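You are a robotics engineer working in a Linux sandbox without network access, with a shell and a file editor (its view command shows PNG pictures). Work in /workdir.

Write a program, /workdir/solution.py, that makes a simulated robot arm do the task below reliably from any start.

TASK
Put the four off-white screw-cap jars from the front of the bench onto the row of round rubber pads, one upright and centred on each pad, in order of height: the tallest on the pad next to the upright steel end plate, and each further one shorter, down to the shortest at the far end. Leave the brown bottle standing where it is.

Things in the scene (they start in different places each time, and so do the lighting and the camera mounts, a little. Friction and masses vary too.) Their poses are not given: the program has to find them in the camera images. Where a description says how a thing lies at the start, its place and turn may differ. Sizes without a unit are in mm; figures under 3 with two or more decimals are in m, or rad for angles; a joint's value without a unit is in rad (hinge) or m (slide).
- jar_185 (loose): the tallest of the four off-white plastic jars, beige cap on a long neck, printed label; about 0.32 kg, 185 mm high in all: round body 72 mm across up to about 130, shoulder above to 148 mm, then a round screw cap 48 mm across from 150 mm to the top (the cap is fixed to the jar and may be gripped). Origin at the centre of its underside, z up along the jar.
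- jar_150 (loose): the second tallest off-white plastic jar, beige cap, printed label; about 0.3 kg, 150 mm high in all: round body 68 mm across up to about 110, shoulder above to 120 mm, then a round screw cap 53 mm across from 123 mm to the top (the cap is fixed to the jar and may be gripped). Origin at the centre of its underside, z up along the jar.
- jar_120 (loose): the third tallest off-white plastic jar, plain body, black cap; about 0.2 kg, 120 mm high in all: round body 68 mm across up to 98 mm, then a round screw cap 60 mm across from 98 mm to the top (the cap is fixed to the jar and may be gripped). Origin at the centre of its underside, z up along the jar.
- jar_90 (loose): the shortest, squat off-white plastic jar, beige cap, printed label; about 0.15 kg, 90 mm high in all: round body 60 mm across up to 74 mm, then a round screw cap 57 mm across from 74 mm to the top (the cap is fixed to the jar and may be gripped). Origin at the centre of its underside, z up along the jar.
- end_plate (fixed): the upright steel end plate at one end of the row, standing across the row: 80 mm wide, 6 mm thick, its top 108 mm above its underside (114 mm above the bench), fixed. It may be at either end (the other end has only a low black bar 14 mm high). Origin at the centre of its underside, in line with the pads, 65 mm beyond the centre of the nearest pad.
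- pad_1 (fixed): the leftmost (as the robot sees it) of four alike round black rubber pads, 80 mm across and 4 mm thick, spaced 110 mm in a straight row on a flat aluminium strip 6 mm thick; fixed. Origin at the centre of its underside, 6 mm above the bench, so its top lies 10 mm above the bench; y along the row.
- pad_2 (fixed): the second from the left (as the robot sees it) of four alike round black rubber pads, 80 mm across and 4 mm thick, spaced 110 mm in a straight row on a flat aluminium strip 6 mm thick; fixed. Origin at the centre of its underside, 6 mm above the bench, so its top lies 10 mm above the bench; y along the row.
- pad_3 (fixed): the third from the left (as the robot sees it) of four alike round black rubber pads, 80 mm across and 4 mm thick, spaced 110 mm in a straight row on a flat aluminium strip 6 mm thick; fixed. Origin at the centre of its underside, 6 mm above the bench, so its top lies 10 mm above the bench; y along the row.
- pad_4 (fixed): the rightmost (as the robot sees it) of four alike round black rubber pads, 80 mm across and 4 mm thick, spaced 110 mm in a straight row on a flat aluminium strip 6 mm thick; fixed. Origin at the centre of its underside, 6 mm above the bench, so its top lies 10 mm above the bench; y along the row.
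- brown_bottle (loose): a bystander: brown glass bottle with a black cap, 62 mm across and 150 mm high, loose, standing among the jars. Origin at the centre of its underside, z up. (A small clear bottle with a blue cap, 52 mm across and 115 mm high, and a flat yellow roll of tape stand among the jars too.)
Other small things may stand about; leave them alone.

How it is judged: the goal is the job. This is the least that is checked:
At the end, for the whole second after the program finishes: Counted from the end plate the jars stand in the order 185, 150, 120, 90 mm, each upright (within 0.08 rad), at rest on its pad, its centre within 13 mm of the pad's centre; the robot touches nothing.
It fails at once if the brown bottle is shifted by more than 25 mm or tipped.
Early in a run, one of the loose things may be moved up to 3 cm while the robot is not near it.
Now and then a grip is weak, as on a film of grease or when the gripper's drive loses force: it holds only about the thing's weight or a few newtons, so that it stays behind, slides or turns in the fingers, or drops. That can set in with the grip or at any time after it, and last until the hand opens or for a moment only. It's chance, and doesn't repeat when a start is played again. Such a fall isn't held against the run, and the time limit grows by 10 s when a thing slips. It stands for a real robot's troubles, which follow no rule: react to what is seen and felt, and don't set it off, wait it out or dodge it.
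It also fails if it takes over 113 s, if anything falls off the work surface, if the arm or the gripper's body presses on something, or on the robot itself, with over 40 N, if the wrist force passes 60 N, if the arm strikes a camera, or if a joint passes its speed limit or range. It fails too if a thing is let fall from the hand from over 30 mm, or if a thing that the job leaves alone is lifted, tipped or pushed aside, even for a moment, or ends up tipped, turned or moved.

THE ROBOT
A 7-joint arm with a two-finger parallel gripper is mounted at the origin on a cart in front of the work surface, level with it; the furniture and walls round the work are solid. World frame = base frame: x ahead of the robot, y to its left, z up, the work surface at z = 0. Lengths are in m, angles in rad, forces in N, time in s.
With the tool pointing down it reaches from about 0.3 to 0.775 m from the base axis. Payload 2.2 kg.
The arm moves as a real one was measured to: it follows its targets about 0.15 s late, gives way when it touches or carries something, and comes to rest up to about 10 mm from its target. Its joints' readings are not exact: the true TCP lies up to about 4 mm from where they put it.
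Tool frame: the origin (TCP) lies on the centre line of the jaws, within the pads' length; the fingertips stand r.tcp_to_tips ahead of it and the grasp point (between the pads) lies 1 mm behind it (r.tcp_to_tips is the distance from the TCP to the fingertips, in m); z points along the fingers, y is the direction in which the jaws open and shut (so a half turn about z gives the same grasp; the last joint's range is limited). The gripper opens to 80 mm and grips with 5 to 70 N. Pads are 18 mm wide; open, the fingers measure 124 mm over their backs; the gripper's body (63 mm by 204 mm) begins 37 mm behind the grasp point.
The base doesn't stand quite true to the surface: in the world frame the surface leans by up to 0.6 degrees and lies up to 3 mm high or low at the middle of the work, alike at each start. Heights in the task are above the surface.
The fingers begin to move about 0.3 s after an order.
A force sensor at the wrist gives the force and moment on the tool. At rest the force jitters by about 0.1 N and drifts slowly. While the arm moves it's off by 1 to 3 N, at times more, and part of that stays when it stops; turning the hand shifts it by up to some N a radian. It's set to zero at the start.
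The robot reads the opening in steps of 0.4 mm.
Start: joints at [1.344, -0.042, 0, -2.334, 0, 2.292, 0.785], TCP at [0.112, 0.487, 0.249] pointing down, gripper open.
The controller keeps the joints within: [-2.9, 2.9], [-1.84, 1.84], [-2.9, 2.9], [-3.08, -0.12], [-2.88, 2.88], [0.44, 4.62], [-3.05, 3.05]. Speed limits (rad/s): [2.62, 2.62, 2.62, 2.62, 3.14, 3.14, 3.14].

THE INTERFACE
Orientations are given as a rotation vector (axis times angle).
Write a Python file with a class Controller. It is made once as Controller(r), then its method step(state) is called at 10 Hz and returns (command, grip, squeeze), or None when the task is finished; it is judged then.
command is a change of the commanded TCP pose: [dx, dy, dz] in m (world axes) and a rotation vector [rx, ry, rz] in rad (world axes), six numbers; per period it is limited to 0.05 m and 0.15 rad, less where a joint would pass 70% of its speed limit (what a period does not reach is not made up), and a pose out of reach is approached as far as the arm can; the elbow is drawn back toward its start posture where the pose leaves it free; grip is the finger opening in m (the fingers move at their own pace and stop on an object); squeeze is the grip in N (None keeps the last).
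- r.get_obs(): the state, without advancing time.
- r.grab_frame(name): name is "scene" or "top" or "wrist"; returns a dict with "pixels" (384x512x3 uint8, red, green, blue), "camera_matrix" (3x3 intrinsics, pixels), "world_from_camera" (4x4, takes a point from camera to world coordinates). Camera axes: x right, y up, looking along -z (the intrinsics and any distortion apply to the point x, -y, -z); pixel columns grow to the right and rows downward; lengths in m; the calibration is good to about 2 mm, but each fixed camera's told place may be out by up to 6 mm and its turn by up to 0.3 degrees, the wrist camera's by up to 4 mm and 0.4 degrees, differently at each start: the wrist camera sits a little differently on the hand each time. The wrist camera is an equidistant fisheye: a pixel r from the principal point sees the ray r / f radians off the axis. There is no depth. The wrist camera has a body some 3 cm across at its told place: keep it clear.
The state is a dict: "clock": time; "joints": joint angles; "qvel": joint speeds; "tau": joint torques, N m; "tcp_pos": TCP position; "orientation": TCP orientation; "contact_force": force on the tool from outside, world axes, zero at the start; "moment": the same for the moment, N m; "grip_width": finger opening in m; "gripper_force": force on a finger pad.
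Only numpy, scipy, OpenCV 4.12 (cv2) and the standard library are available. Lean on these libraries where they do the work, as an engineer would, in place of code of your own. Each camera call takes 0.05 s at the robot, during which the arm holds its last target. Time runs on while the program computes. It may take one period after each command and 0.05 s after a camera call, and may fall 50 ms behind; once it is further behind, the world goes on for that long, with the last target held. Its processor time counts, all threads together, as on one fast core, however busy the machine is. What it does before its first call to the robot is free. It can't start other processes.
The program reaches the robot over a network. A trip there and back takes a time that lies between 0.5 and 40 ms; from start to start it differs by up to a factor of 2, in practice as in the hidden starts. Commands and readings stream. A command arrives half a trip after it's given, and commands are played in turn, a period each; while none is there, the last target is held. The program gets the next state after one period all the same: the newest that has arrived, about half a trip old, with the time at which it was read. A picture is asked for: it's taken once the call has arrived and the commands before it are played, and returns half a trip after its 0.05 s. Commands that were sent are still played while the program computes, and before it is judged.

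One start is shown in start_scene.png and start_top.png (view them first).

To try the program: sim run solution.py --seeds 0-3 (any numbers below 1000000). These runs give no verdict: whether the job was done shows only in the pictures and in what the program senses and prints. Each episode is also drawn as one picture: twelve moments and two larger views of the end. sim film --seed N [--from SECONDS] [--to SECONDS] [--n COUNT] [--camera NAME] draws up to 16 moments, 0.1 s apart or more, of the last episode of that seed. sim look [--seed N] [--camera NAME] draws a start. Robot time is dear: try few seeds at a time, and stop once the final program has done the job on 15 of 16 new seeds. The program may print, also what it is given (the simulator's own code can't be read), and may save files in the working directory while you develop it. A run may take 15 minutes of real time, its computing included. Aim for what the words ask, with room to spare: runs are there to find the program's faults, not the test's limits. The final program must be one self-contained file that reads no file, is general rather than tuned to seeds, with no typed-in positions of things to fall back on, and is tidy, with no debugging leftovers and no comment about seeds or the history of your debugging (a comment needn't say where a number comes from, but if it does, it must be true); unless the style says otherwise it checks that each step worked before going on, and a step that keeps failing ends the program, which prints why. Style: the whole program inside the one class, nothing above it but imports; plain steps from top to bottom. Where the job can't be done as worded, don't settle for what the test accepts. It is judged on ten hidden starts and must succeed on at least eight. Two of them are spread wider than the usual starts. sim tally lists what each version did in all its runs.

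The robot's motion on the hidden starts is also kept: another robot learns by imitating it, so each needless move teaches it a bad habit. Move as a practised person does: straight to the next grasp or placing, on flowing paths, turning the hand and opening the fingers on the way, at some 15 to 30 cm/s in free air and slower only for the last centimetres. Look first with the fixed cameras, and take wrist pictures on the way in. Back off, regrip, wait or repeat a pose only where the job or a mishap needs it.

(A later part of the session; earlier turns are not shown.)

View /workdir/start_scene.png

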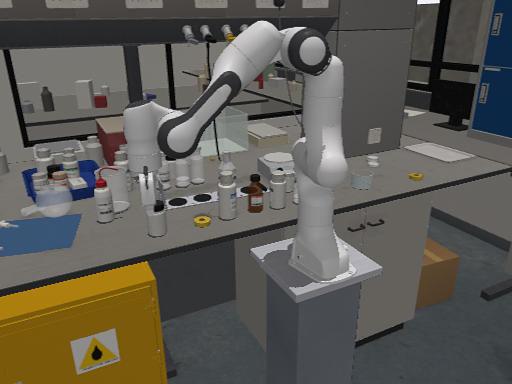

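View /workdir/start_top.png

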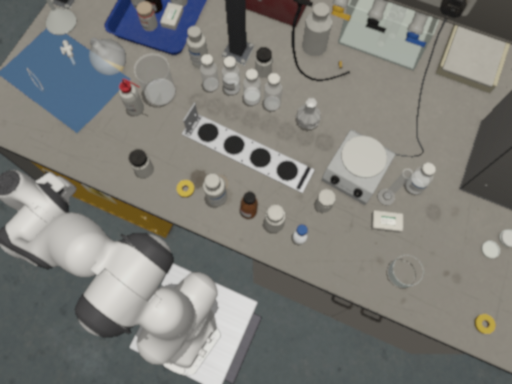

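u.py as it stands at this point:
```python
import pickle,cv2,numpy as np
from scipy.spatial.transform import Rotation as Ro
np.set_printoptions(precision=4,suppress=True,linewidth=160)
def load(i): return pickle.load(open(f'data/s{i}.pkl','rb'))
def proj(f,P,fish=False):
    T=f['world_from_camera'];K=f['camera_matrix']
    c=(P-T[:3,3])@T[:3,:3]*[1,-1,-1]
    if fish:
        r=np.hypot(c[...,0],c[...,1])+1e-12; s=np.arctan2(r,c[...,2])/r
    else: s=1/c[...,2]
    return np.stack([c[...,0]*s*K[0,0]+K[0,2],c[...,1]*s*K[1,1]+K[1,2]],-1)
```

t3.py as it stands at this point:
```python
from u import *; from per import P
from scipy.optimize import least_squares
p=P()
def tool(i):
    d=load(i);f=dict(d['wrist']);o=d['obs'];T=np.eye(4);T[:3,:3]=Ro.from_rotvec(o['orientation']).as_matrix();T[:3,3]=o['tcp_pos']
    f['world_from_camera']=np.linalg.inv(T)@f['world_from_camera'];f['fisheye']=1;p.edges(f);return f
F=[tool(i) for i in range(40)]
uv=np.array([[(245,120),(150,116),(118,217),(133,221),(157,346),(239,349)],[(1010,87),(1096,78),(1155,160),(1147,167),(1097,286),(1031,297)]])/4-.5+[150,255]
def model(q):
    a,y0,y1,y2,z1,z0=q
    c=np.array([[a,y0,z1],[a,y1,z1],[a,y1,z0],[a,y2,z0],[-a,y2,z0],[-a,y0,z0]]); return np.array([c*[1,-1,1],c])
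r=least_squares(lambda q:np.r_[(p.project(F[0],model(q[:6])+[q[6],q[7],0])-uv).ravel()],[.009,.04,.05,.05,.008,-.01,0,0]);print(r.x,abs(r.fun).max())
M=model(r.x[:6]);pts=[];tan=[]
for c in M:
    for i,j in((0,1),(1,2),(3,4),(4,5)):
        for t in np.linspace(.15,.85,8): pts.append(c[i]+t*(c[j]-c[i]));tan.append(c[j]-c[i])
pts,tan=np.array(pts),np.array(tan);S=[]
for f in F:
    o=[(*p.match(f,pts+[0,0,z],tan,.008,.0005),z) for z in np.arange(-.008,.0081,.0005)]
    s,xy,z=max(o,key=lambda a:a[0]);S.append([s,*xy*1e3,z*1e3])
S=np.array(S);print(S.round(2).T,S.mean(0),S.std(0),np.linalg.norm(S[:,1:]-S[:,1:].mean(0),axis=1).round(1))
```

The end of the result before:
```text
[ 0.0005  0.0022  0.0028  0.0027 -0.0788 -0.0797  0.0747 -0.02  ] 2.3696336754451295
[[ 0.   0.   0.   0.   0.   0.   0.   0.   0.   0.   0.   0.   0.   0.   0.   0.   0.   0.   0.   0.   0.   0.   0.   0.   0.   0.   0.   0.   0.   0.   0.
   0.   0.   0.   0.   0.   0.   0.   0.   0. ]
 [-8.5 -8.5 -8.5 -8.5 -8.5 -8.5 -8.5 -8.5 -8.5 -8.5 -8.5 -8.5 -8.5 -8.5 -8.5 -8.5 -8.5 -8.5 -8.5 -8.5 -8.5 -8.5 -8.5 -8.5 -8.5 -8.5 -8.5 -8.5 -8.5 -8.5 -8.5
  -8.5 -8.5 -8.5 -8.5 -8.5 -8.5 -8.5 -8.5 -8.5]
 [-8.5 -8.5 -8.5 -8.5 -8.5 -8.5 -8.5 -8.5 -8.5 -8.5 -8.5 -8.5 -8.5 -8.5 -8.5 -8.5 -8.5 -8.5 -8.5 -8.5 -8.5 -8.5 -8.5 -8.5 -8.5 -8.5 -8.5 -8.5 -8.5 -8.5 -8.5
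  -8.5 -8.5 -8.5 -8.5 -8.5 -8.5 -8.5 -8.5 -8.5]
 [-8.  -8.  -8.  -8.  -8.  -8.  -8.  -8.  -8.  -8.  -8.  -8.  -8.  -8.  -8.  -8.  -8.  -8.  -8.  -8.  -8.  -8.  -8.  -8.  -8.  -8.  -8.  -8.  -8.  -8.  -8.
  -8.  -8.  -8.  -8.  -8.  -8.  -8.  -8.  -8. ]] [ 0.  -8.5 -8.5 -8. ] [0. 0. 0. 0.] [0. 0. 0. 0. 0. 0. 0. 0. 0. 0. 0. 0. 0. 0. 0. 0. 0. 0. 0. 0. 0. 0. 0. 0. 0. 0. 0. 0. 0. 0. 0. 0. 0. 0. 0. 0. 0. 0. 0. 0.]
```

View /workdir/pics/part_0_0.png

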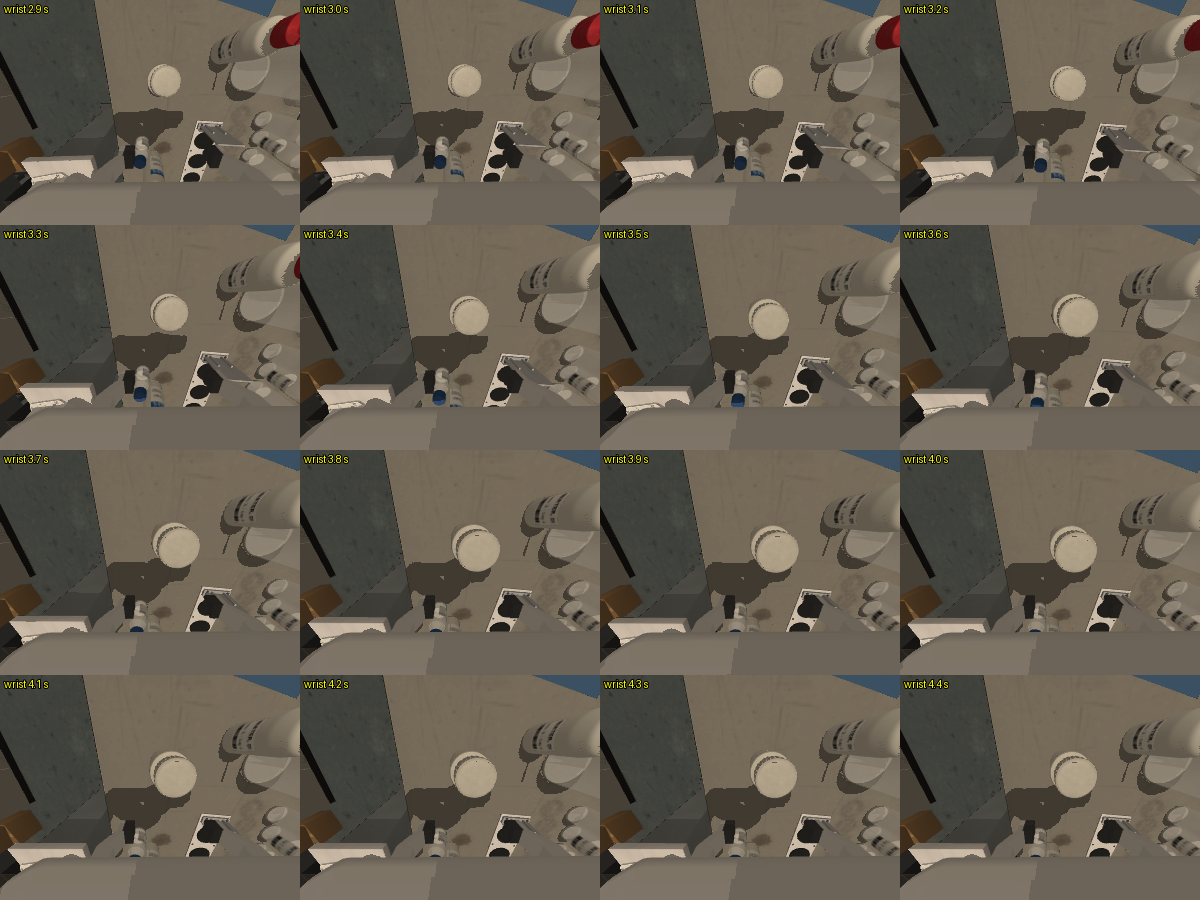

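```bash
cd /workdir; sed -i 's/-uv).ravel()\]/-uv).ravel(),1e5*(q[1]-.0415)]/' t3.py; python3 t3.py
```

```text
[ 0.0089  0.0415  0.0515  0.0503  0.009  -0.0066 -0.0072  0.0024] 2.369632731850743
[[ 0.94  0.88  0.87  0.94  0.88  0.9   0.95  0.9   0.87  0.95  0.85  0.86  0.94  0.95  0.95  0.88  0.91  0.91  0.94  0.86  0.87  0.9   0.9   0.91  0.85  0.86
   0.89  0.91  0.87  0.91  0.89  0.91  0.91  0.89  0.87  0.89  0.92  0.86  0.91  0.92]
 [-6.37 -5.87 -7.62 -3.87 -3.75 -2.   -4.25 -4.5  -5.25 -4.37 -7.   -8.   -3.   -4.5  -6.12 -3.25 -6.5  -2.   -6.87 -5.62 -4.12 -3.12 -6.25 -5.   -1.37 -6.37
  -7.5  -4.37 -3.12 -6.25 -7.25 -2.37 -4.   -1.12 -6.87 -7.38 -4.62 -6.   -6.37 -2.75]
 [ 2.25 -2.    1.13  1.    0.88  1.75  2.13 -0.37 -0.87  2.38 -1.75  1.75  0.5   2.75  1.88 -2.87  0.   -0.12  1.38 -1.37  1.    0.75  1.25  1.13 -2.25 -1.62
   0.    3.13 -1.12  1.25  1.    3.5   0.25  0.88 -1.12  1.75  2.38 -0.37  1.5   2.63]
 [-1.   -0.5   0.5  -1.5   3.5   2.5  -2.5  -0.5  -1.   -1.    2.    1.5  -2.   -1.5  -0.5  -2.5  -2.   -2.   -2.5   0.   -1.   -0.5   1.5  -3.    2.    0.
  -1.    1.5   2.   -2.    2.    0.   -1.5   1.5  -0.5   3.    2.5   2.5  -1.    0.5 ]] [ 0.8992 -4.925   0.6563 -0.0625] [0.0294 1.8504 1.5534 1.7542] [2.3 2.9 2.8 1.8 3.8 4.  2.9 1.2 1.8 2.  3.8 3.6 2.7 2.6 1.8 4.6 2.6 3.6 3.2 2.1 1.3 1.9 2.1 3.  5.  2.7 2.8 3.  3.3 2.4 3.1 3.8 1.8 4.1 2.7 4.1 3.1 3.  1.9
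 3. ]
```

```bash
cd /workdir; cat > solution.py <<'E'
import itertools

import cv2
import numpy as np
from scipy import ndimage
from scipy.spatial import ConvexHull
from scipy.spatial.transform import Rotation


class Controller:
    """Stands four jars on the row of pads, the tallest next to the end plate.

    The fixed cameras find the row and the things, and the wrist camera refines
    each goal on the way in. Jars are gripped from above and carried low, round
    the other things where there is room. A hand pose is (x, y, z, yaw) with the
    tool pointing down; the place of a thing is the centre of its underside.
    """

    # Body radius, top of body, top of shoulder, cap radius, foot of cap, height.
    SHAPES = {
        "jar_185": (0.036, 0.135, 0.148, 0.0240, 0.150, 0.185),
        "jar_150": (0.034, 0.110, 0.120, 0.0265, 0.123, 0.150),
        "jar_120": (0.034, 0.092, 0.098, 0.0300, 0.098, 0.120),
        "jar_90": (0.030, 0.068, 0.074, 0.0285, 0.074, 0.090),
        "brown bottle": (0.031, 0.095, 0.125, 0.0180, 0.130, 0.150),
        "clear bottle": (0.026, 0.075, 0.092, 0.0180, 0.095, 0.115),
        "tape": (0.032, 0.010, 0.010, 0.0320, 0.010, 0.020),
    }
    JARS = ("jar_185", "jar_150", "jar_120", "jar_90")
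    # Height of the TCP above the underside of the jar it grips.
    GRIP_HEIGHT = {"jar_185": 0.163, "jar_150": 0.135, "jar_120": 0.109, "jar_90": 0.066}
    # The hand as discs: tool x, tool y, radius, height of the underside above the TCP.
    HAND = (
        [(0.0, y, 0.016, -0.008) for y in (-0.047, 0.047)]
        + [(0.0, y, 0.036, 0.038) for y in (-0.07, -0.035, 0.0, 0.035, 0.07)]
        + [(0.079, -0.021, 0.024, 0.062)]
    )
    # Edges of an open finger's black tip that the wrist camera sees, in the tool frame.
    FINGERTIP = (
        ((0.0062, 0.0403, 0.0061), (0.0062, 0.0500, 0.0061)),
        ((0.0062, 0.0500, 0.0061), (0.0062, 0.0500, -0.009)),
        ((0.0062, 0.0488, -0.009), (-0.011, 0.0488, -0.009)),
        ((-0.011, 0.0488, -0.009), (-0.011, 0.0403, -0.009)),
    )
    PAD_OFFSETS = (np.arange(4) - 1.5) * 0.11
    PAD_RADIUS, PAD_TOP = 0.04, 0.01
    ROW_END = 0.23  # from the middle of the row to the end plate or the bar
    CENTRED = 0.007  # a jar further than this from its pad's centre is placed again
    CELL = 0.003  # pixel size of the plan view
    SURE = 0.4  # least outline score that counts as seen
    OPEN, SQUEEZE = 0.08, 40.0
    PERIOD, LAG = 0.1, 0.18
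    SPEED, ACCELERATION, TURN_RATE = 0.28, 0.6, 1.2
    TRIES = 5

    def __init__(self, r):
        self.r = r
        self.state = r.get_obs()
        heading = self.tool_pose()[:2, 0]
        self.target = np.r_[self.state["tcp_pos"], np.arctan2(heading[1], heading[0])]
        self.history = [np.r_[self.state["clock"], self.target[:3]]]
        self.trim = np.zeros(5)
        self.grip = self.OPEN
        self.places = {}
        self.top_error = np.zeros(3)
        self.wrist_error = np.zeros(3)
        self.job = self.run()

    def step(self, state):
        self.state = state
        try:
            return next(self.job, None)
        except RuntimeError as reason:
            print(f"Stopped: {reason}.")
            return None

    # ------------------------------------------------------------------ the job

    def run(self):
        self.calibrate_wrist_camera()
        self.survey()
        order = self.choose_order()
        tries = dict.fromkeys(order, 0)
        while left := [jar for jar in order if self.off_centre(jar) > self.CENTRED]:
            jar = left[0]
            tries[jar] += 1
            if tries[jar] > self.TRIES:
                raise RuntimeError(f"{jar} is not on its pad after {self.TRIES} tries")
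            if not (yield from self.reach_for(jar)):
                continue
            if not (yield from self.close_on(jar)):
                continue
            if (yield from self.carry(jar)) and (yield from self.set_down(jar)):
                yield from self.let_go(jar)
            else:
                self.say(f"{jar} slipped out of the hand")
                yield from self.find_again(jar)
        yield from self.move_straight(self.target + [0, 0, 0.08, 0])
        self.say("all four jars are on their pads")

    def reach_for(self, jar):
        """Brings the open fingers round the jar's top, taking pictures on the way in."""
        yaw = self.choose_yaws(jar, self.places, self.target[3])[1]
        goal = self.pose_for(jar, self.places[jar], yaw)
        path = self.timed(self.route(self.target, goal, self.obstacles(self.places)))
        tips_at_cap = self.SHAPES[jar][5] - self.GRIP_HEIGHT[jar] + self.r.tcp_to_tips
        shift = np.zeros(4)
        for to_go in (0.11, 0.022):
            yield from self.follow(path, shift, until=tips_at_cap + to_go)
            frame = self.picture("wrist")
            self.refine_row(frame)
            self.watch(frame, but=jar)
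            seen = self.refine_jar(frame, jar, 0.042)
            shift = self.pose_for(jar, self.places[jar], yaw) - goal
        if not seen:
            self.say(f"{jar} is not where it was")
            yield from self.find_again(jar)
            return False
        if self.clearance(jar, goal + shift) < 0.004:
            self.say(f"no room for the hand at {jar}")
            return False

        yield from self.follow(path, shift, until=tips_at_cap + 0.003)
        if not (yield from self.settle(goal + shift, 0.006)):
            return False
        yield from self.follow(path, shift)
        return (yield from self.settle(goal + shift, 0.003))

    def close_on(self, jar):
        """Grips the jar, and checks the bench for changes while the fingers close."""
        self.grip = 0.0
        yield self.command(self.target)
        self.watch(self.picture("top"), but=jar)
        for _ in range(12):
            width = self.state["grip_width"]
            yield self.command(self.target, touching=True)
            if self.state["gripper_force"] > 0.5 and width - self.state["grip_width"] < 0.001:
                break
        if self.holds(jar):
            return True
        self.say(f"the fingers did not close on {jar}")
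        yield from self.find_again(jar)
        return False

    def carry(self, jar):
        """Takes the jar to just above its pad, or back down if it slides as it is lifted.

        Returns whether it is still in the hand.
        """
        start = self.target.copy()
        self.floor = self.places[jar][2]
        self.hang = np.linalg.solve(self.tool_pose(), np.r_[self.places[jar], 1])[:3]
        yaw = self.choose_yaws(jar, self.places, start[3], gripped=True)[2]
        goal = self.pose_over_pad(jar, yaw)
        path = self.timed(self.route(start, goal, self.obstacles(self.places, jar), jar))

        lifted = self.length(path) - 0.028
        if not (yield from self.follow(path, until=lifted, held=jar)):
            return False
        hang = self.hang
        self.refine_hang(self.picture("wrist"), jar)
        if self.hang[2] - hang[2] > 0.005 or self.state["gripper_force"] < self.SQUEEZE / 4:
            self.say(f"the grip on {jar} is weak; setting it down to grip again")
            yield from self.move_straight(np.r_[start[:2], self.floor + self.hang[2], start[3]])
            return self.holds(jar)

        shift = np.zeros(4)
        for to_go in (0.11, 0.025):
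            if not (yield from self.follow(path, shift, until=to_go, held=jar)):
                return False
            frame = self.picture("wrist")
            self.refine_hang(frame, jar)
            self.refine_row(frame)
            shift = self.pose_over_pad(jar, yaw) - goal
        self.floor = self.pads[jar][2]
        if not (yield from self.follow(path, shift, held=jar)):
            return False
        yield from self.settle(goal + shift, 0.003)
        return self.holds(jar)

    def set_down(self, jar):
        """Lowers the jar until the wrist feels it stand; False if it left the hand."""
        hanging = self.state["contact_force"][2]
        while self.holds(jar):
            self.places[jar] = (self.tool_pose() @ np.r_[self.hang, 1])[:3]
            if self.state["contact_force"][2] > min(hanging + 2.5, 4.0):
                self.target[2] = self.state["tcp_pos"][2]
                return True
            if self.target[2] - self.hang[2] < self.floor - 0.03:
                raise RuntimeError(f"felt nothing under {jar}")
            yield self.command(self.target - [0, 0, 0.0015, 0], touching=True)
        return False

    def let_go(self, jar):
        """Opens the hand and measures where the jar stands."""
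        self.grip = self.OPEN
        yield self.command(self.target, touching=True)
        self.watch(self.picture("top"), but=jar)
        yield from self.open_fingers()
        frame = self.picture("wrist")
        if self.refine_jar(frame, jar, 0.02):
            self.say(f"{jar} stands {1000 * self.off_centre(jar):.1f} mm from its pad's centre")
        else:
            yield from self.find_again(jar)

    def find_again(self, jar):
        """Draws the hand up and looks for a jar that is not where it should be."""
        height = max(self.target[2], self.SHAPES[jar][5] + 0.08)
        self.grip = self.OPEN
        yield from self.move_straight(np.r_[self.target[:2], height, self.target[3]])
        yield from self.open_fingers()
        if not self.refine_jar(self.picture("wrist"), jar, 0.1):
            raise RuntimeError(f"{jar} cannot be seen standing")

    def open_fingers(self):
        self.grip = self.OPEN
        for _ in range(20):
            if self.state["grip_width"] > self.OPEN - 0.008:
                return
            yield self.command(self.target, touching=True)
        raise RuntimeError("the fingers do not open")

    def holds(self, jar):
        body, _, _, cap, _, _ = self.SHAPES[jar]
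        return 2 * cap - 0.008 < self.state["grip_width"] < 2 * body + 0.004

    def off_centre(self, jar):
        return np.linalg.norm((self.places[jar] - self.pads[jar])[:2])

    def pose_for(self, jar, place, yaw):
        return np.r_[place + [0, 0, self.GRIP_HEIGHT[jar]], yaw]

    def pose_over_pad(self, jar, yaw):
        """The pose in which the jar, as it hangs in the hand, is just above its pad."""
        down = Rotation.from_euler("xz", [np.pi, yaw])
        return np.r_[self.pads[jar] + [0, 0, 0.003] - down.apply(self.hang), yaw]

    def say(self, text):
        print(f"{self.state['clock']:5.1f} s: {text}")

    # ------------------------------------------------------------------ moving

    def tool_pose(self):
        pose = np.eye(4)
        pose[:3, :3] = Rotation.from_rotvec(self.state["orientation"]).as_matrix()
        pose[:3, 3] = self.state["tcp_pos"]
        return pose

    def command(self, target, touching=False):
        """One period's order. In free air the arm's steady error is trimmed away."""
        if np.linalg.norm(self.state["contact_force"]) > 35:
            raise RuntimeError("the hand ran into something")
        now = self.state["clock"]
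        trim = self.trim
        if not touching:
            times, *axes = np.transpose(self.history[-12:])
            due = np.array([np.interp(now - self.LAG, times, axis) for axis in axes])
            error = due - self.state["tcp_pos"]
            ahead = self.history[-1][1:] - due
            error -= ahead * (error @ ahead) / (ahead @ ahead + 0.008**2)
            lean = np.cross(self.tool_pose()[:3, 2], [0, 0, -1])[:2]
            limit = np.array([0.015, 0.015, 0.015, 0.06, 0.06])
            trim = np.clip(trim + 0.2 * np.r_[error, lean], -limit, limit)
        last = self.history[-1][1:]
        change = np.r_[target[:3] - last, 0, 0, target[3] - self.target[3]]
        change[:5] += trim - self.trim
        begins = max(now, self.history[-1][0])
        self.history += [np.r_[begins, last], np.r_[now + self.PERIOD, target[:3]]]
        self.target, self.trim = np.array(target), trim
        return change, self.grip, self.SQUEEZE

    def follow(self, path, shift=0.0, until=-1.0, held=None):
        """Plays a path up to `until` metres from its end, easing over to path + shift.

        The path's first pose is the one last played. Returns False if the held jar is lost.
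        """
        while len(path) > 1 and self.length(path[1:]) > until:
            offset = self.target - path.pop(0)
            wanted = shift - offset
            offset += wanted * min(1.0, 0.006 / (np.linalg.norm(wanted) + 1e-9))
            yield self.command(path[0] + offset)
            if held:
                if not self.holds(held):
                    return False
                self.places[held] = (self.tool_pose() @ np.r_[self.hang, 1])[:3]
        return True

    def settle(self, goal, tolerance):
        """Stays at this height until the hand is in line with the goal, if it is not yet."""
        for _ in range(20):
            if np.linalg.norm(goal[:2] - self.state["tcp_pos"][:2]) < tolerance:
                return True
            nudge = np.clip(goal[:2] - self.target[:2], -0.006, 0.006)
            yield self.command(self.target + np.r_[nudge, 0, 0])
        self.say("the hand does not come into line with its goal")
        return False

    def move_straight(self, goal):
        yield from self.follow(self.timed(np.array([self.target, goal]), slow_end=False))

    @staticmethod
    def length(path):
        return np.linalg.norm(np.diff(path, axis=0)[:, :3], axis=1).sum()

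    def timed(self, corners, slow_end=True):
        """Rounds a polyline of poses and samples it once a period within the speed limits."""
        metric = [1, 1, 1, 0.05]
        along = np.r_[0, np.cumsum(np.linalg.norm(np.diff(corners, axis=0) * metric, axis=1))]
        if along[-1] < 0.002:
            return [corners[0], corners[-1]]
        even = np.linspace(0, along[-1], int(along[-1] / 0.002) + 4)
        line = np.column_stack([np.interp(even, along, axis) for axis in corners.T])
        line = np.pad(line, ((32, 32), (0, 0)), "reflect", reflect_type="odd")
        line = ndimage.gaussian_filter1d(line, 7, axis=0)[32:-32]

        steps = np.linalg.norm(np.diff(line, axis=0) * metric, axis=1) + 1e-9
        along = np.r_[0, np.cumsum(steps)]
        heading = np.gradient(line, along, axis=0)
        bend = np.linalg.norm(np.gradient(heading[:, :3], along, axis=0), axis=1)
        speed = np.minimum(self.SPEED, np.sqrt(self.ACCELERATION / (bend + 1e-9)))
        speed = np.minimum(speed, self.TURN_RATE / (abs(heading[:, 3]) + 1e-9))
        if slow_end:
            speed = np.minimum(speed, 0.04 + 1.6 * (along[-1] - along))
        speed[[0, -1]] = 0
        speed = np.sqrt((speed**2 + 2 * self.ACCELERATION * abs(along - along[:, None])).min(1))
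        times = np.r_[0, np.cumsum(2 * steps / (speed[1:] + speed[:-1]))]
        ticks = np.linspace(0, times[-1], int(np.ceil(times[-1] / self.PERIOD)) + 1)
        return list(np.column_stack([np.interp(ticks, times, axis) for axis in line.T]))

    # ------------------------------------------------------------------ planning

    def choose_order(self):
        """The order of the jars with the most room for the hand and the shortest, lowest moves."""
        costs = {}

        def total(order):
            places, hand, result = dict(self.places), self.target, 0.0
            for count, jar in enumerate(order):
                key = (jar, frozenset(order[:count]))
                if key not in costs:
                    cost, pick, put = self.choose_yaws(jar, places, self.target[3])
                    start = self.pose_for(jar, places[jar], pick)
                    goal = self.pose_for(jar, self.pads[jar], put)
                    costs[key] = cost + self.curve(start, goal, self.obstacles(places, jar), jar)[0]
                result += costs[key] + np.linalg.norm(places[jar][:2] - hand[:2])
                hand = places[jar] = self.pads[jar]
            return result

        return min(itertools.permutations(self.JARS), key=total)

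    def choose_yaws(self, jar, places, yaw, gripped=False):
        """(cost, yaw at the grasp, yaw at the pad): room for the hand with little turning."""
        obstacles = self.obstacles(places, jar)
        yaws = yaw + 0.1 * np.arange(-40, 41)
        costs = []
        for place in (places[jar], self.pads[jar]):
            poses = np.array([self.pose_for(jar, place, each) for each in yaws])
            gaps, heights = self.gaps(poses, self.HAND, obstacles)
            room = np.maximum(gaps, 2 * (poses[0, 2] - heights)).min((1, 2))
            last_joint = np.arctan2(place[1], place[0]) - yaws + np.pi / 4
            tight = np.maximum(0, 1 - room / 0.04)
            costs.append(3 * tight**3 + 100 * np.maximum(0, abs(last_joint) - 2.5))
        first_turn = abs(yaws - yaw) * (1e6 if gripped else 0.1)
        total = (costs[0] + first_turn)[:, None] + costs[1] + 0.12 * abs(yaws - yaws[:, None])
        pick, put = np.unravel_index(total.argmin(), total.shape)
        return total[pick, put], yaws[pick], yaws[put]

    def route(self, start, goal, obstacles, held=None):
        """Corners of a path: up, along the best curve in one arch, and down."""
        poses = self.curve(start, goal, obstacles, held)[1]
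        poses[0, 2] = max(poses[0, 2], start[2])
        index = np.arange(len(poses))
        hull = ConvexHull(np.r_[np.c_[index, poses[:, 2]], [[0, -1], [index[-1], -1]]])
        arch = np.intersect1d(hull.vertices, index)
        poses[:, 2] = np.interp(index, arch, poses[arch, 2])
        return np.vstack([start, poses, goal])

    def curve(self, start, goal, obstacles, held):
        """(cost, poses) of the best of a fan of curves, each pose at its least safe height."""
        t = np.linspace(0, 1, 25)[:, None]
        span = goal - start
        aside = np.array([-span[1], span[0], 0, 0]) / max(np.hypot(*span[:2]), 0.25)
        bows = np.linspace(-0.3, 0.3, 9) if held else [0.0]
        poses = np.array([start + t * span + 3 * t * (1 - t) * (a * (1 - t) + b * t) * aside
                          for a in bows for b in bows])
        radius = np.linalg.norm(poses[..., :2], axis=-1, keepdims=True)
        ends = radius[0, [0, -1]]
        poses[..., :2] *= np.clip(radius, min(0.36, ends.min()), max(0.74, ends.max())) / radius
        if not held:
            gaps, heights = self.gaps(poses[0], self.HAND, obstacles)
            poses[0, :, 2] = np.where(gaps < 0.05, heights + 0.035, 0).max((1, 2))
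            return 0.0, poses[0]

        hang = self.GRIP_HEIGHT[held]
        parts = self.HAND + [(0.0, 0.0, self.SHAPES[held][0], -hang)]
        gaps, heights = self.gaps(poses, parts, obstacles)
        # What stands close at either end may be passed as closely on the way.
        margin = np.minimum(0.028, gaps[0, [0, -1]].min(0) - 0.003)
        low = max(start[2] + 0.045, goal[2] + 0.03)
        level = np.maximum(low, np.where(gaps < margin, heights + 0.025, 0).max((2, 3)))
        room = np.where(heights + 0.02 > level[..., None, None], gaps, 1).min((2, 3))
        cost = (
            np.linalg.norm(np.diff(poses[..., :2], axis=1), axis=-1).sum(1)
            + 10 * (level.max(1) - low)
            + 8 * np.maximum(0, 0.055 - room).mean(1)
            + 30 * np.maximum(0, self.front - poses[..., 0]).max(1)
        )
        poses[..., 2] = level
        return cost.min(), poses[cost.argmin()]

    def cylinders(self, places, but):
        """The things and the row's two ends as upright cylinders: x, y, radius, top."""
        rows = []
        for name, (x, y, z) in places.items():
            body, _, shoulder, cap, _, height = self.SHAPES[name]
            if name != but:
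                rows += [(x, y, body, z + shoulder), (x, y, cap, z + height)]
        middle = np.mean(list(self.pads.values()), axis=0)[:2]
        for end, top in ((self.ROW_END + 0.004, 0.114), (-self.ROW_END, 0.02)):
            rows += [(*(middle + end * self.to_plate + side * self.across), 0.012, top)
                     for side in (-0.03, -0.01, 0.01, 0.03)]
        return np.array(rows)

    def obstacles(self, places, but=None):
        return np.vstack([self.cylinders(places, but), self.clutter])

    def clearance(self, jar, pose):
        gaps, heights = self.gaps(pose, self.HAND, self.cylinders(self.places, jar))
        return np.maximum(gaps, pose[2] - heights).min()

    @staticmethod
    def gaps(poses, parts, obstacles):
        """Per part and obstacle: the sideways gap in each pose, and the TCP height that clears."""
        x, y, radius, underside = np.float32(parts).T[..., None]
        other_x, other_y, other_radius, top = np.float32(obstacles).T
        hand_x, hand_y, _, yaw = np.moveaxis(np.float32(poses), -1, 0)[..., None, None]
        dx = hand_x + x * np.cos(yaw) + y * np.sin(yaw) - other_x
        dy = hand_y + x * np.sin(yaw) - y * np.cos(yaw) - other_y
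        return np.sqrt(dx * dx + dy * dy) - (radius + other_radius), top - underside

    # ------------------------------------------------------------------ the first look

    def survey(self):
        """Finds the row, the things and the clutter round them with the fixed cameras."""
        top, scene = self.picture("top"), self.picture("scene")
        self.eye = top["eye"]
        self.grid = np.moveaxis(np.mgrid[0.24:0.92:self.CELL, -0.75:0.8:self.CELL], 0, -1)
        bench = np.pad(self.grid, ((0, 0), (0, 0), (0, 1)))
        view = self.sample(np.float32(top["pixels"]), self.project(top, bench)) + 1
        view /= np.median(view[::4, ::4], axis=(0, 1))
        grey = view.mean(2)
        red, green, blue = np.log(cv2.split(cv2.blur(view, (5, 5))))

        self.find_row(grey)
        self.find_coloured(top, "brown bottle", red - green, 0.2, 0.065)
        self.find_coloured(top, "clear bottle", blue - red, 0.6, 0.11)
        self.find_coloured(top, "tape", 3 * green - blue - 2 * red, 0.35, 0.015)
        self.find_black_cap(top, grey)
        self.find_beige_caps(top, scene, view)
        self.front = min(place[0] for place in self.places.values())
        self.find_clutter(view)

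    def find_row(self, grey):
        """Four dark discs in line; the end without the black bar has the plate."""
        discs = self.discs(-grey, self.PAD_RADIUS) * (cv2.blur(grey, (9, 9)) < 0.7)
        angles = np.arange(-0.8, 0.8, 0.004)
        directions = np.c_[-np.sin(angles), np.cos(angles)]
        rows = []
        for (spot, _), own in itertools.product(self.peaks(discs, 0.5, 8), self.PAD_OFFSETS):
            middles = spot - own * directions
            spots = middles[:, None] + directions[:, None] * self.PAD_OFFSETS[:, None]
            scores = self.plan_sample(discs, spots).mean(1)
            rows.append((scores.max(), middles[scores.argmax()], directions[scores.argmax()]))
        score, middle, along = max(rows, key=lambda row: row[0], default=(0, None, None))
        if score < 0.75:
            raise RuntimeError("the row of pads was not found")
        self.across = np.array([along[1], -along[0]])

        def bar_shade(direction):
            lines = (middle + direction * (self.ROW_END + np.arange(-4, 6)[:, None, None] * 0.002)
                     + self.across * np.linspace(-0.035, 0.035, 15)[:, None])
            inner, bar, outer = (self.plan_sample(grey, lines + direction * offset)
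                                 for offset in (-0.014, 0, 0.014))
            return np.percentile(bar + bar / np.minimum(inner, outer), 35, axis=1).min()

        self.to_plate = max(along, -along, key=bar_shade)
        self.middle = self.foot(middle, self.PAD_TOP)
        self.pads = {jar: np.r_[self.middle - offset * self.to_plate, self.PAD_TOP]
                     for jar, offset in zip(self.JARS, self.PAD_OFFSETS)}

    def find_coloured(self, top, name, colour, least, height):
        """The largest patch of a colour that only this thing shows, at about this height."""
        labels, count = ndimage.label((colour > least) & self.work_area(height))
        if not count:
            raise RuntimeError(f"the {name} was not found")
        largest = np.bincount(labels.ravel())[1:].argmax() + 1
        place = np.r_[self.foot(self.grid[labels == largest].mean(0), height), 0]
        self.places[name] = place + self.match(top, *self.outline(name, place, top), 0.012)[1]

    def find_black_cap(self, top, grey):
        dark = cv2.blur(grey, (9, 9)) < 0.7
        discs = self.discs(-grey, 0.0325) * dark * self.work_area(0.12)
        found = []
        for spot, roundness in self.peaks(discs, 0.5, 4):
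            place = np.r_[self.foot(spot, 0.12), 0]
            score, shift = self.match(top, *self.outline("jar_120", place, top), 0.006)
            found.append((score + roundness, place + shift))
        if not found:
            raise RuntimeError("the jar with the black cap was not found")
        self.places["jar_120"] = max(found, key=lambda each: each[0])[1]

    def find_beige_caps(self, top, scene, view):
        """Finds pale discs and gives each jar the one that looks most like it in both cameras."""
        jars = [jar for jar in self.JARS if jar not in self.places]
        grey = view.mean(2)
        core = cv2.getStructuringElement(cv2.MORPH_ELLIPSE, (11, 11))
        darkest, lightest = cv2.erode(grey, core), cv2.dilate(grey, core)
        pale = (darkest > 1.03) & (lightest < 1.2 * darkest)
        discs = np.maximum(self.discs(grey, 0.026), self.discs(grey, 0.03))
        spots = self.peaks(discs * pale * self.work_area(0.14), 0.3, 6)
        if len(spots) < len(jars):
            raise RuntimeError("not all the jars with beige caps were found")
        scores, places = np.zeros((len(spots), len(jars))), {}
        for i, (spot, roundness) in enumerate(spots):
            misfits = np.zeros(len(jars))
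            for j, jar in enumerate(jars):
                misfits[j], places[i, j] = self.shading_misfit(grey, jar, spot)
                above = self.match(top, *self.outline(jar, places[i, j], top), 0.003)[0]
                aside = self.match(scene, *self.outline(jar, places[i, j], scene), 0.024)[0]
                scores[i, j] = 2 * roundness + 2 * above + 3 * max(aside, 0.25)
            scores[i] -= misfits - 0.7 * misfits.mean()
        best = max(itertools.permutations(range(len(spots)), len(jars)),
                   key=lambda choice: scores[choice, range(len(jars))].sum())
        for j, jar in enumerate(jars):
            self.places[jar] = places[best[j], j]

    def shading_misfit(self, grey, jar, spot):
        """Draws the jar with its cap near a spot, fits the lighting; returns (misfit, place)."""
        body, body_top, shoulder, cap, cap_foot, height = self.SHAPES[jar]
        neck = cap - 0.003
        rings = [(z, body, 0) for z in np.linspace(0, body_top, 10)]
        rings += [(body_top + (shoulder - body_top) * np.sin(t), neck + (body - neck) * np.cos(t),
                   min(1, t + 0.5)) for t in np.linspace(0, 1.4, 5)]
        rings += [(z, cap, float(z == height)) for z in np.linspace(cap_foot, height, 4)]
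        patch = np.moveaxis(np.mgrid[-22:23, -22:23], 0, -1) * self.CELL
        layers = np.zeros((45, 45, 5)) + [1, 0, 0, 0, 0]  # bench, top, side, side's x and y
        for z, radius, up in rings:
            out = self.foot(spot + patch, z) - self.foot(spot, height)
            far = np.linalg.norm(out, axis=-1, keepdims=True) + 1e-9
            paint = np.dstack([np.ones_like(far) * [0, up, 1 - up], (1 - up) * out / far])
            layers += np.clip((radius - far) / self.CELL + 0.5, 0, 1) * (paint - layers)
        far = np.linalg.norm(patch, axis=-1)
        used = far < np.where(self.on_strip(spot + patch, 0.012), 0.022, 0.055)
        model = cv2.GaussianBlur(layers, (0, 0), 1.3)[used]

        spots = spot + np.mgrid[-4:5, -4:5].reshape(2, -1).T * self.CELL / 2
        seen = self.plan_sample(grey, spots[:, None] + patch[used]).T
        errors = seen - model @ (np.linalg.pinv(model) @ seen)
        best = (errors**2).sum(0).argmin()
        seen, error = seen[:, best], errors[:, best]
        for _ in range(4):
            weight = 1 / np.hypot(1, error / 0.04)
            error = seen - model @ np.linalg.lstsq(model * weight[:, None], seen * weight)[0]
        return np.log1p((error / 0.04) ** 2).mean(), np.r_[self.foot(spots[best], height), 0]

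    def find_clutter(self, view):
        """Marks as tall obstacles whatever else shows on the bench.

        Behind the things any edge counts; among them, where their shadows fall, only what is
        coloured or much lighter than the bench.
        """
        shade = np.log(cv2.GaussianBlur(view, (0, 0), 1.0))
        edge = np.hypot(*np.gradient(shade.mean(2))) > 0.025
        odd = (np.ptp(shade, axis=2) > 0.4) | (shade.mean(2) > 0.25)
        back = max(place[0] for place in self.places.values()) + 0.05
        x = self.grid[..., 0]
        behind = (x > back) & ~self.on_strip(self.grid, 0.02, 0.12)
        marked = ((edge & behind) | odd) & (x > 0.31) & ~self.on_strip(self.grid, 0.02)
        spots = self.grid[marked]
        for *centre, radius, top in self.cylinders(self.places, None):
            for z in np.linspace(0, top, 5):
                spots = spots[np.hypot(*(self.foot(spots, z) - centre).T) > radius + 0.02]
        cells, counts = np.unique(np.round(spots / 0.03), axis=0, return_counts=True)
        cells = cells[(counts > 10) & (np.hypot(*cells.T) < 0.9 / 0.03)]
        # A cell with marked neighbours in front and on both sides adds nothing.
        taken = set(map(tuple, cells))
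        rim = [(i, j) for i, j in cells if not {(i - 1, j), (i, j - 1), (i, j + 1)} <= taken]
        self.clutter = np.array([(0.03 * i, 0.03 * j, 0.015, 0.2) for i, j in rim]).reshape(-1, 4)

    def work_area(self, height):
        """Where in the plan view a point at this height may belong to a thing not yet found."""
        feet = self.foot(self.grid, height)
        area = (feet[..., 0] > 0.3) & (np.linalg.norm(feet, axis=-1) < 0.78)
        area &= ((feet - self.middle) @ self.across < 0.07) & ~self.on_strip(feet, 0.015)
        for name, place in self.places.items():
            area &= np.linalg.norm(feet - place[:2], axis=-1) > self.SHAPES[name][0] + 0.015
        return area

    def on_strip(self, points, margin, side_margin=0.0):
        offset = points - self.middle
        return ((abs(offset @ self.to_plate) < 0.25 + margin)
                & (abs(offset @ self.across) < 0.05 + max(margin, side_margin)))

    def foot(self, spot, height):
        """The point of the bench under what shows at a spot of the plan view, given its height."""
        return self.eye[:2] + (spot - self.eye[:2]) * (1 - height / self.eye[2])

    def plan_sample(self, image, spots):
        return self.sample(image, ((spots - self.grid[0, 0]) / self.CELL)[..., ::-1])

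    def discs(self, image, radius):
        """How well each spot of the plan view fits the centre of a light disc, up to 1."""
        slope = np.array(np.gradient(cv2.GaussianBlur(image, (0, 0), 0.8)))
        slope /= np.hypot(np.hypot(*slope), 0.02)
        out = np.mgrid[-16:17, -16:17] * self.CELL
        far = np.hypot(*out) + 1e-9
        ring = np.exp(-(((far - radius) / self.CELL) ** 2))
        return -sum(cv2.filter2D(s, -1, ring / ring.sum() * o / far) for s, o in zip(slope, out))

    def peaks(self, score, least, count):
        peak = (score >= cv2.dilate(score, np.ones((15, 15)))) & (score > least)
        return sorted(zip(self.grid[peak], score[peak]), key=lambda each: -each[1])[:count]

    # ------------------------------------------------------------------ keeping track

    def calibrate_wrist_camera(self):
        """Finds how the camera sits on the hand from where it sees the fingertips."""
        frame = self.picture("wrist")
        tool = self.tool_pose()
        edges = np.vstack([self.FINGERTIP, np.multiply(self.FINGERTIP, [1, -1, 1])])
        points = np.vstack([np.linspace(a, b, 10)[1:-1] for a, b in edges])
        tangents = np.repeat(edges[:, 1] - edges[:, 0], 8, axis=0)
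        turn = tool[:3, :3].T
        score, shift = self.match(frame, points @ turn + tool[:3, 3], tangents @ turn, 0.008)
        if score < self.SURE:
            raise RuntimeError("the wrist camera does not see the fingertips")
        camera = frame["world_from_camera"]
        camera[:3, 3] -= shift
        self.wrist_error = shift @ camera[:3, :3]
        self.camera_from_tool = np.linalg.solve(camera, tool)

    def refine_jar(self, frame, jar, reach):
        score, place = self.locate(frame, jar, reach)
        if score > self.SURE:
            self.places[jar] = place
        return score > self.SURE

    def refine_hang(self, frame, jar):
        """Measures where the held jar's underside is in the tool frame."""
        tool = frame["world_from_camera"] @ self.camera_from_tool
        found = []
        for slide in (0.0, 0.008, 0.016):
            self.places[jar] = (tool @ np.r_[self.hang + [0, 0, slide], 1])[:3]
            found.append(self.locate(frame, jar, 0.006))
        score, place = max(found, key=lambda each: each[0])
        if score > self.SURE:
            self.hang = np.linalg.solve(tool, np.r_[place, 1])[:3]
        self.places[jar] = (tool @ np.r_[self.hang, 1])[:3]

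    def refine_row(self, frame):
        """Fits the pads in a wrist picture; all that was found with them shifts along."""
        rims = [self.circle(pad, self.PAD_RADIUS, 48) for pad in self.pads.values()]
        points, tangents = (np.vstack(each) for each in zip(*rims))
        near = np.linalg.norm((points - frame["eye"])[:, :2], axis=1) < 0.25
        seen = near & self.in_sight(frame, points)
        if seen.sum() < 24:
            return
        score, shift = self.match(frame, points[seen], tangents[seen], 0.018)
        if score > 0.6:
            self.top_error = self.top_error - shift
            self.pads = {jar: pad + shift for jar, pad in self.pads.items()}
            self.places = {name: place + shift for name, place in self.places.items()}

    def watch(self, frame, but):
        """Notes the new place of any thing that has clearly been moved."""
        for name in self.places:
            if name == but:
                continue
            stayed = self.locate(frame, name, 0.006)[0]
            if stayed < self.SURE:
                score, place = self.locate(frame, name, 0.036)
                if score > max(self.SURE, stayed + 0.15):
                    self.places[name] = place

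    def locate(self, frame, name, reach):
        """(score, place) of the best fit of a thing's outline within reach of its last place."""
        place = self.places[name]
        for within in (reach, 0.003) if reach > 0.01 else (reach,):
            points, tangents = self.outline(name, place, frame)
            seen = self.in_sight(frame, points, name)
            if seen.mean() < 0.35:
                return 0.0, place
            score, shift = self.match(frame, points[seen], tangents[seen], within)
            place = place + shift
        return score, place

    # ------------------------------------------------------------------ pictures

    def picture(self, camera):
        """A frame with its corrected pose and a map of its edges' directions (angle doubled)."""
        frame = dict(self.r.grab_frame(camera), wrist=camera == "wrist")
        pose = frame["world_from_camera"] = np.array(frame["world_from_camera"])
        if camera == "wrist":
            pose[:3, 3] -= pose[:3, :3] @ self.wrist_error
        elif camera == "top":
            pose[:3, 3] -= self.top_error
        frame["eye"] = pose[:3, 3]
        image = np.log(np.float32(frame["pixels"]) + 20)
        image = cv2.GaussianBlur(image, (0, 0), 1.0 if frame["wrist"] else 0.6)
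        gx, gy = cv2.Sobel(image, -1, 1, 0, scale=1 / 8), cv2.Sobel(image, -1, 0, 1, scale=1 / 8)
        xx, yy, xy = (cv2.transform(a, np.full((1, 3), 1 / 3)) for a in (gx * gx, gy * gy, gx * gy))
        strength = np.sqrt(xx + yy)
        crest = np.maximum(cv2.dilate(strength, np.ones((5, 5))), 0.008)
        weight = 0.5 / (strength**2 + 0.004**2) + 0.5 / (strength * crest + 1e-6)
        frame["edges"] = cv2.merge([(xx - yy) * weight, 2 * xy * weight])
        return frame

    def match(self, frame, points, tangents, reach):
        """Slides an outline over the picture's edges; returns (score up to 1, shift).

        The shift is level, except that the close wrist camera also tells the distance.
        """
        du, dv = (self.project(frame, points + 1e-4 * tangents) - self.project(frame, points)).T
        angle = 2 * np.arctan2(dv, du)
        wanted = np.float32(-np.c_[np.cos(angle), np.sin(angle)]).ravel() / len(points)

        def best_of(shifts):
            edges = self.sample(frame["edges"], self.project(frame, points + shifts[:, None]))
            scores = edges.reshape(len(shifts), -1) @ wanted
            return scores.max(), shifts[scores.argmax()]

        n = round(reach / 0.002)
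        score, shift = best_of(np.mgrid[-n:n + 1, -n:n + 1, 0:1].reshape(3, -1).T * 0.002)
        sight = points.mean(0) - frame["eye"]
        axes = np.array([[1, 0, 0], [0, 1, 0], 3 * sight / np.linalg.norm(sight)])
        n = 3 if frame["wrist"] else 0
        around = np.mgrid[-2:3, -2:3, -n:n + 1].reshape(3, -1).T @ axes
        for step in (0.0008, 0.0003):
            score, shift = best_of(shift + around * step)
        return score, shift

    def outline(self, name, place, frame):
        """Points and tangents of the edges that an upright thing shows to a camera."""
        body, body_top, _, cap, cap_foot, height = self.SHAPES[name]
        eye = frame["eye"] - place
        rims = ((height - 0.001, cap, 48), (cap_foot, cap, 24), (body_top, body, 24),
                (0.002, body, 36))
        parts = [self.circle([0, 0, z], radius, count) for z, radius, count in rims]
        far = np.hypot(*eye[:2])
        for low, high, radius, count in ((0.004, body_top, body, 12), (cap_foot, height, cap, 4)):
            for side in (-1, 1) if far > 1.2 * radius else ():
                angle = np.arctan2(eye[1], eye[0]) + side * np.arccos(radius / far)
                x, y = radius * np.cos(angle), radius * np.sin(angle)
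                parts.append((np.linspace([x, y, low], [x, y, high], count), [[0, 0, 1]] * count))
        points, tangents = (np.vstack(each) for each in zip(*parts))
        seen = ~self.hides(name, points, eye, -0.0005)
        return points[seen] + place, tangents[seen]

    def hides(self, name, points, eye, margin):
        """Which points a thing hides from the eye, all given in the thing's own frame."""
        body, body_top, _, cap, cap_foot, height = self.SHAPES[name]
        rays = eye - points
        nearest = -(points * rays)[:, :2].sum(1) / ((rays[:, :2] ** 2).sum(1) + 1e-12)
        hidden = np.zeros(len(points), bool)
        for low, high, radius in ((0, body_top, body), (cap_foot, height - 0.001, cap)):
            crossings = (np.array([[low], [high]]) - points[:, 2]) / (rays[:, 2] + 1e-12)
            enters, leaves = np.clip(np.sort(crossings, axis=0), 0, 1)
            closest = points + np.clip(nearest, enters, leaves)[:, None] * rays
            hidden |= (leaves > enters) & (np.hypot(*closest[:, :2].T) < radius + margin)
        return hidden

    def in_sight(self, frame, points, but=None):
        """Which points are in the picture and hidden neither by the fingers nor by a thing."""
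        u, v = self.project(frame, points).T
        rows, columns = frame["pixels"].shape[:2]
        seen = (u > 2) & (u < columns - 3) & (v > 2) & (v < rows - 3)
        if frame["wrist"]:
            tool = frame["world_from_camera"] @ self.camera_from_tool
            half = self.state["grip_width"] / 2 - 0.002
            marks = np.array([[0.009, -half, 0.008], [0.009, half, 0.008], [0.0, 0.0, -0.024]])
            left, right, palm = self.project(frame, marks @ tool[:3, :3].T + tool[:3, 3])
            seen &= (v < right[1]) | ((u > left[0]) & (u < right[0]) & (v < palm[1]))
        for name, place in self.places.items():
            if name != but:
                seen &= ~self.hides(name, points - place, frame["eye"] - place, 0.002)
        return seen

    @staticmethod
    def circle(centre, radius, count):
        angle = np.arange(count) * 2 * np.pi / count
        cos, sin, zero = np.cos(angle), np.sin(angle), np.zeros(count)
        return centre + radius * np.c_[cos, sin, zero], np.c_[-sin, cos, zero]

    @staticmethod
    def project(frame, points):
        pose, matrix = frame["world_from_camera"], frame["camera_matrix"]
        x, y, z = np.moveaxis((points - pose[:3, 3]) @ (pose[:3, :3] * [1, -1, -1]), -1, 0)
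        if frame["wrist"]:
            off_axis = np.sqrt(x * x + y * y) + 1e-9
            scale = np.arctan2(off_axis, z) / off_axis
        else:
            scale = 1 / z
        return np.stack([x * scale * matrix[0, 0] + matrix[0, 2],
                         y * scale * matrix[1, 1] + matrix[1, 2]], axis=-1)

    @staticmethod
    def sample(image, pixels):
        return cv2.remap(image, np.float32(pixels), None, cv2.INTER_LINEAR)
E
cat > t4.py <<'E'
from u import *; from solution import Controller
import time,sys
cv2.setNumThreads(1)
class R:
    tcp_to_tips=.008
    def __init__(s,i): s.d=load(i)
    def get_obs(s): return s.d['obs']
    def grab_frame(s,n): return s.d[n]
if __name__=='__main__':
  rows=[];a,b=map(int,sys.argv[1:3])
  for i in range(a,b):
    c=Controller(R(i));t=time.process_time();c.calibrate_wrist_camera();c.survey();t1=time.process_time();order=c.choose_order();t2=time.process_time()
    top=c.picture('top');im=c.sample(top['pixels'][...,::-1].copy(),c.project(top,np.pad(c.grid,((0,0),(0,0),(0,1)))))
    px=lambda q:tuple(int(v) for v in((q[:2]-c.grid[0,0])/.003)[::-1])
    sc=[c.locate(top,n,.006)[0] for n in c.SHAPES]
    for n,l in zip(c.SHAPES,'TMKSbct'):
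        h=c.SHAPES[n][5];q=c.eye[:2]+(c.places[n][:2]-c.eye[:2])/(1-h/c.eye[2]);cv2.putText(im,l,px(q+[.012,-.012]),0,.4,(0,0,255),1)
    for q in c.clutter: cv2.circle(im,px(q),4,(255,0,255),1)
    pl=dict(c.places);yaw=c.target[3];o=[]
    for j in order:
        _,p,yaw=c.choose_yaws(j,pl,yaw);s=c.pose_for(j,pl[j],p);g=c.pose_for(j,c.pads[j],yaw);c.places=pl
        path=np.array(c.timed(c.route(s,g,c.obstacles(pl,j),j)));hh=path[:,2].max()-s[2]
        o.append('%s h%d y%.1f>%.1f c%d/%d'%(j[4:],hh*1e3,p,yaw,c.clearance(j,s)*1e3,c.clearance(j,g)*1e3));pl[j]=c.pads[j]
        cv2.polylines(im,[np.array([px(q) for q in path])],False,(0,200,0) if hh<.07 else (0,128,255))
    print(i,'%.1f %.1f'%(t1-t,t2-t1),len(c.clutter),np.round(sc,2),' | '.join(o));rows.append(im[10:210,40:480])
  cv2.imwrite('r.png',np.vstack([np.hstack(rows[i:i+4]) for i in range(0,len(rows),4)]))
E
OMP_NUM_THREADS=1 OPENBLAS_NUM_THREADS=1 python3 t4.py 0 40
```

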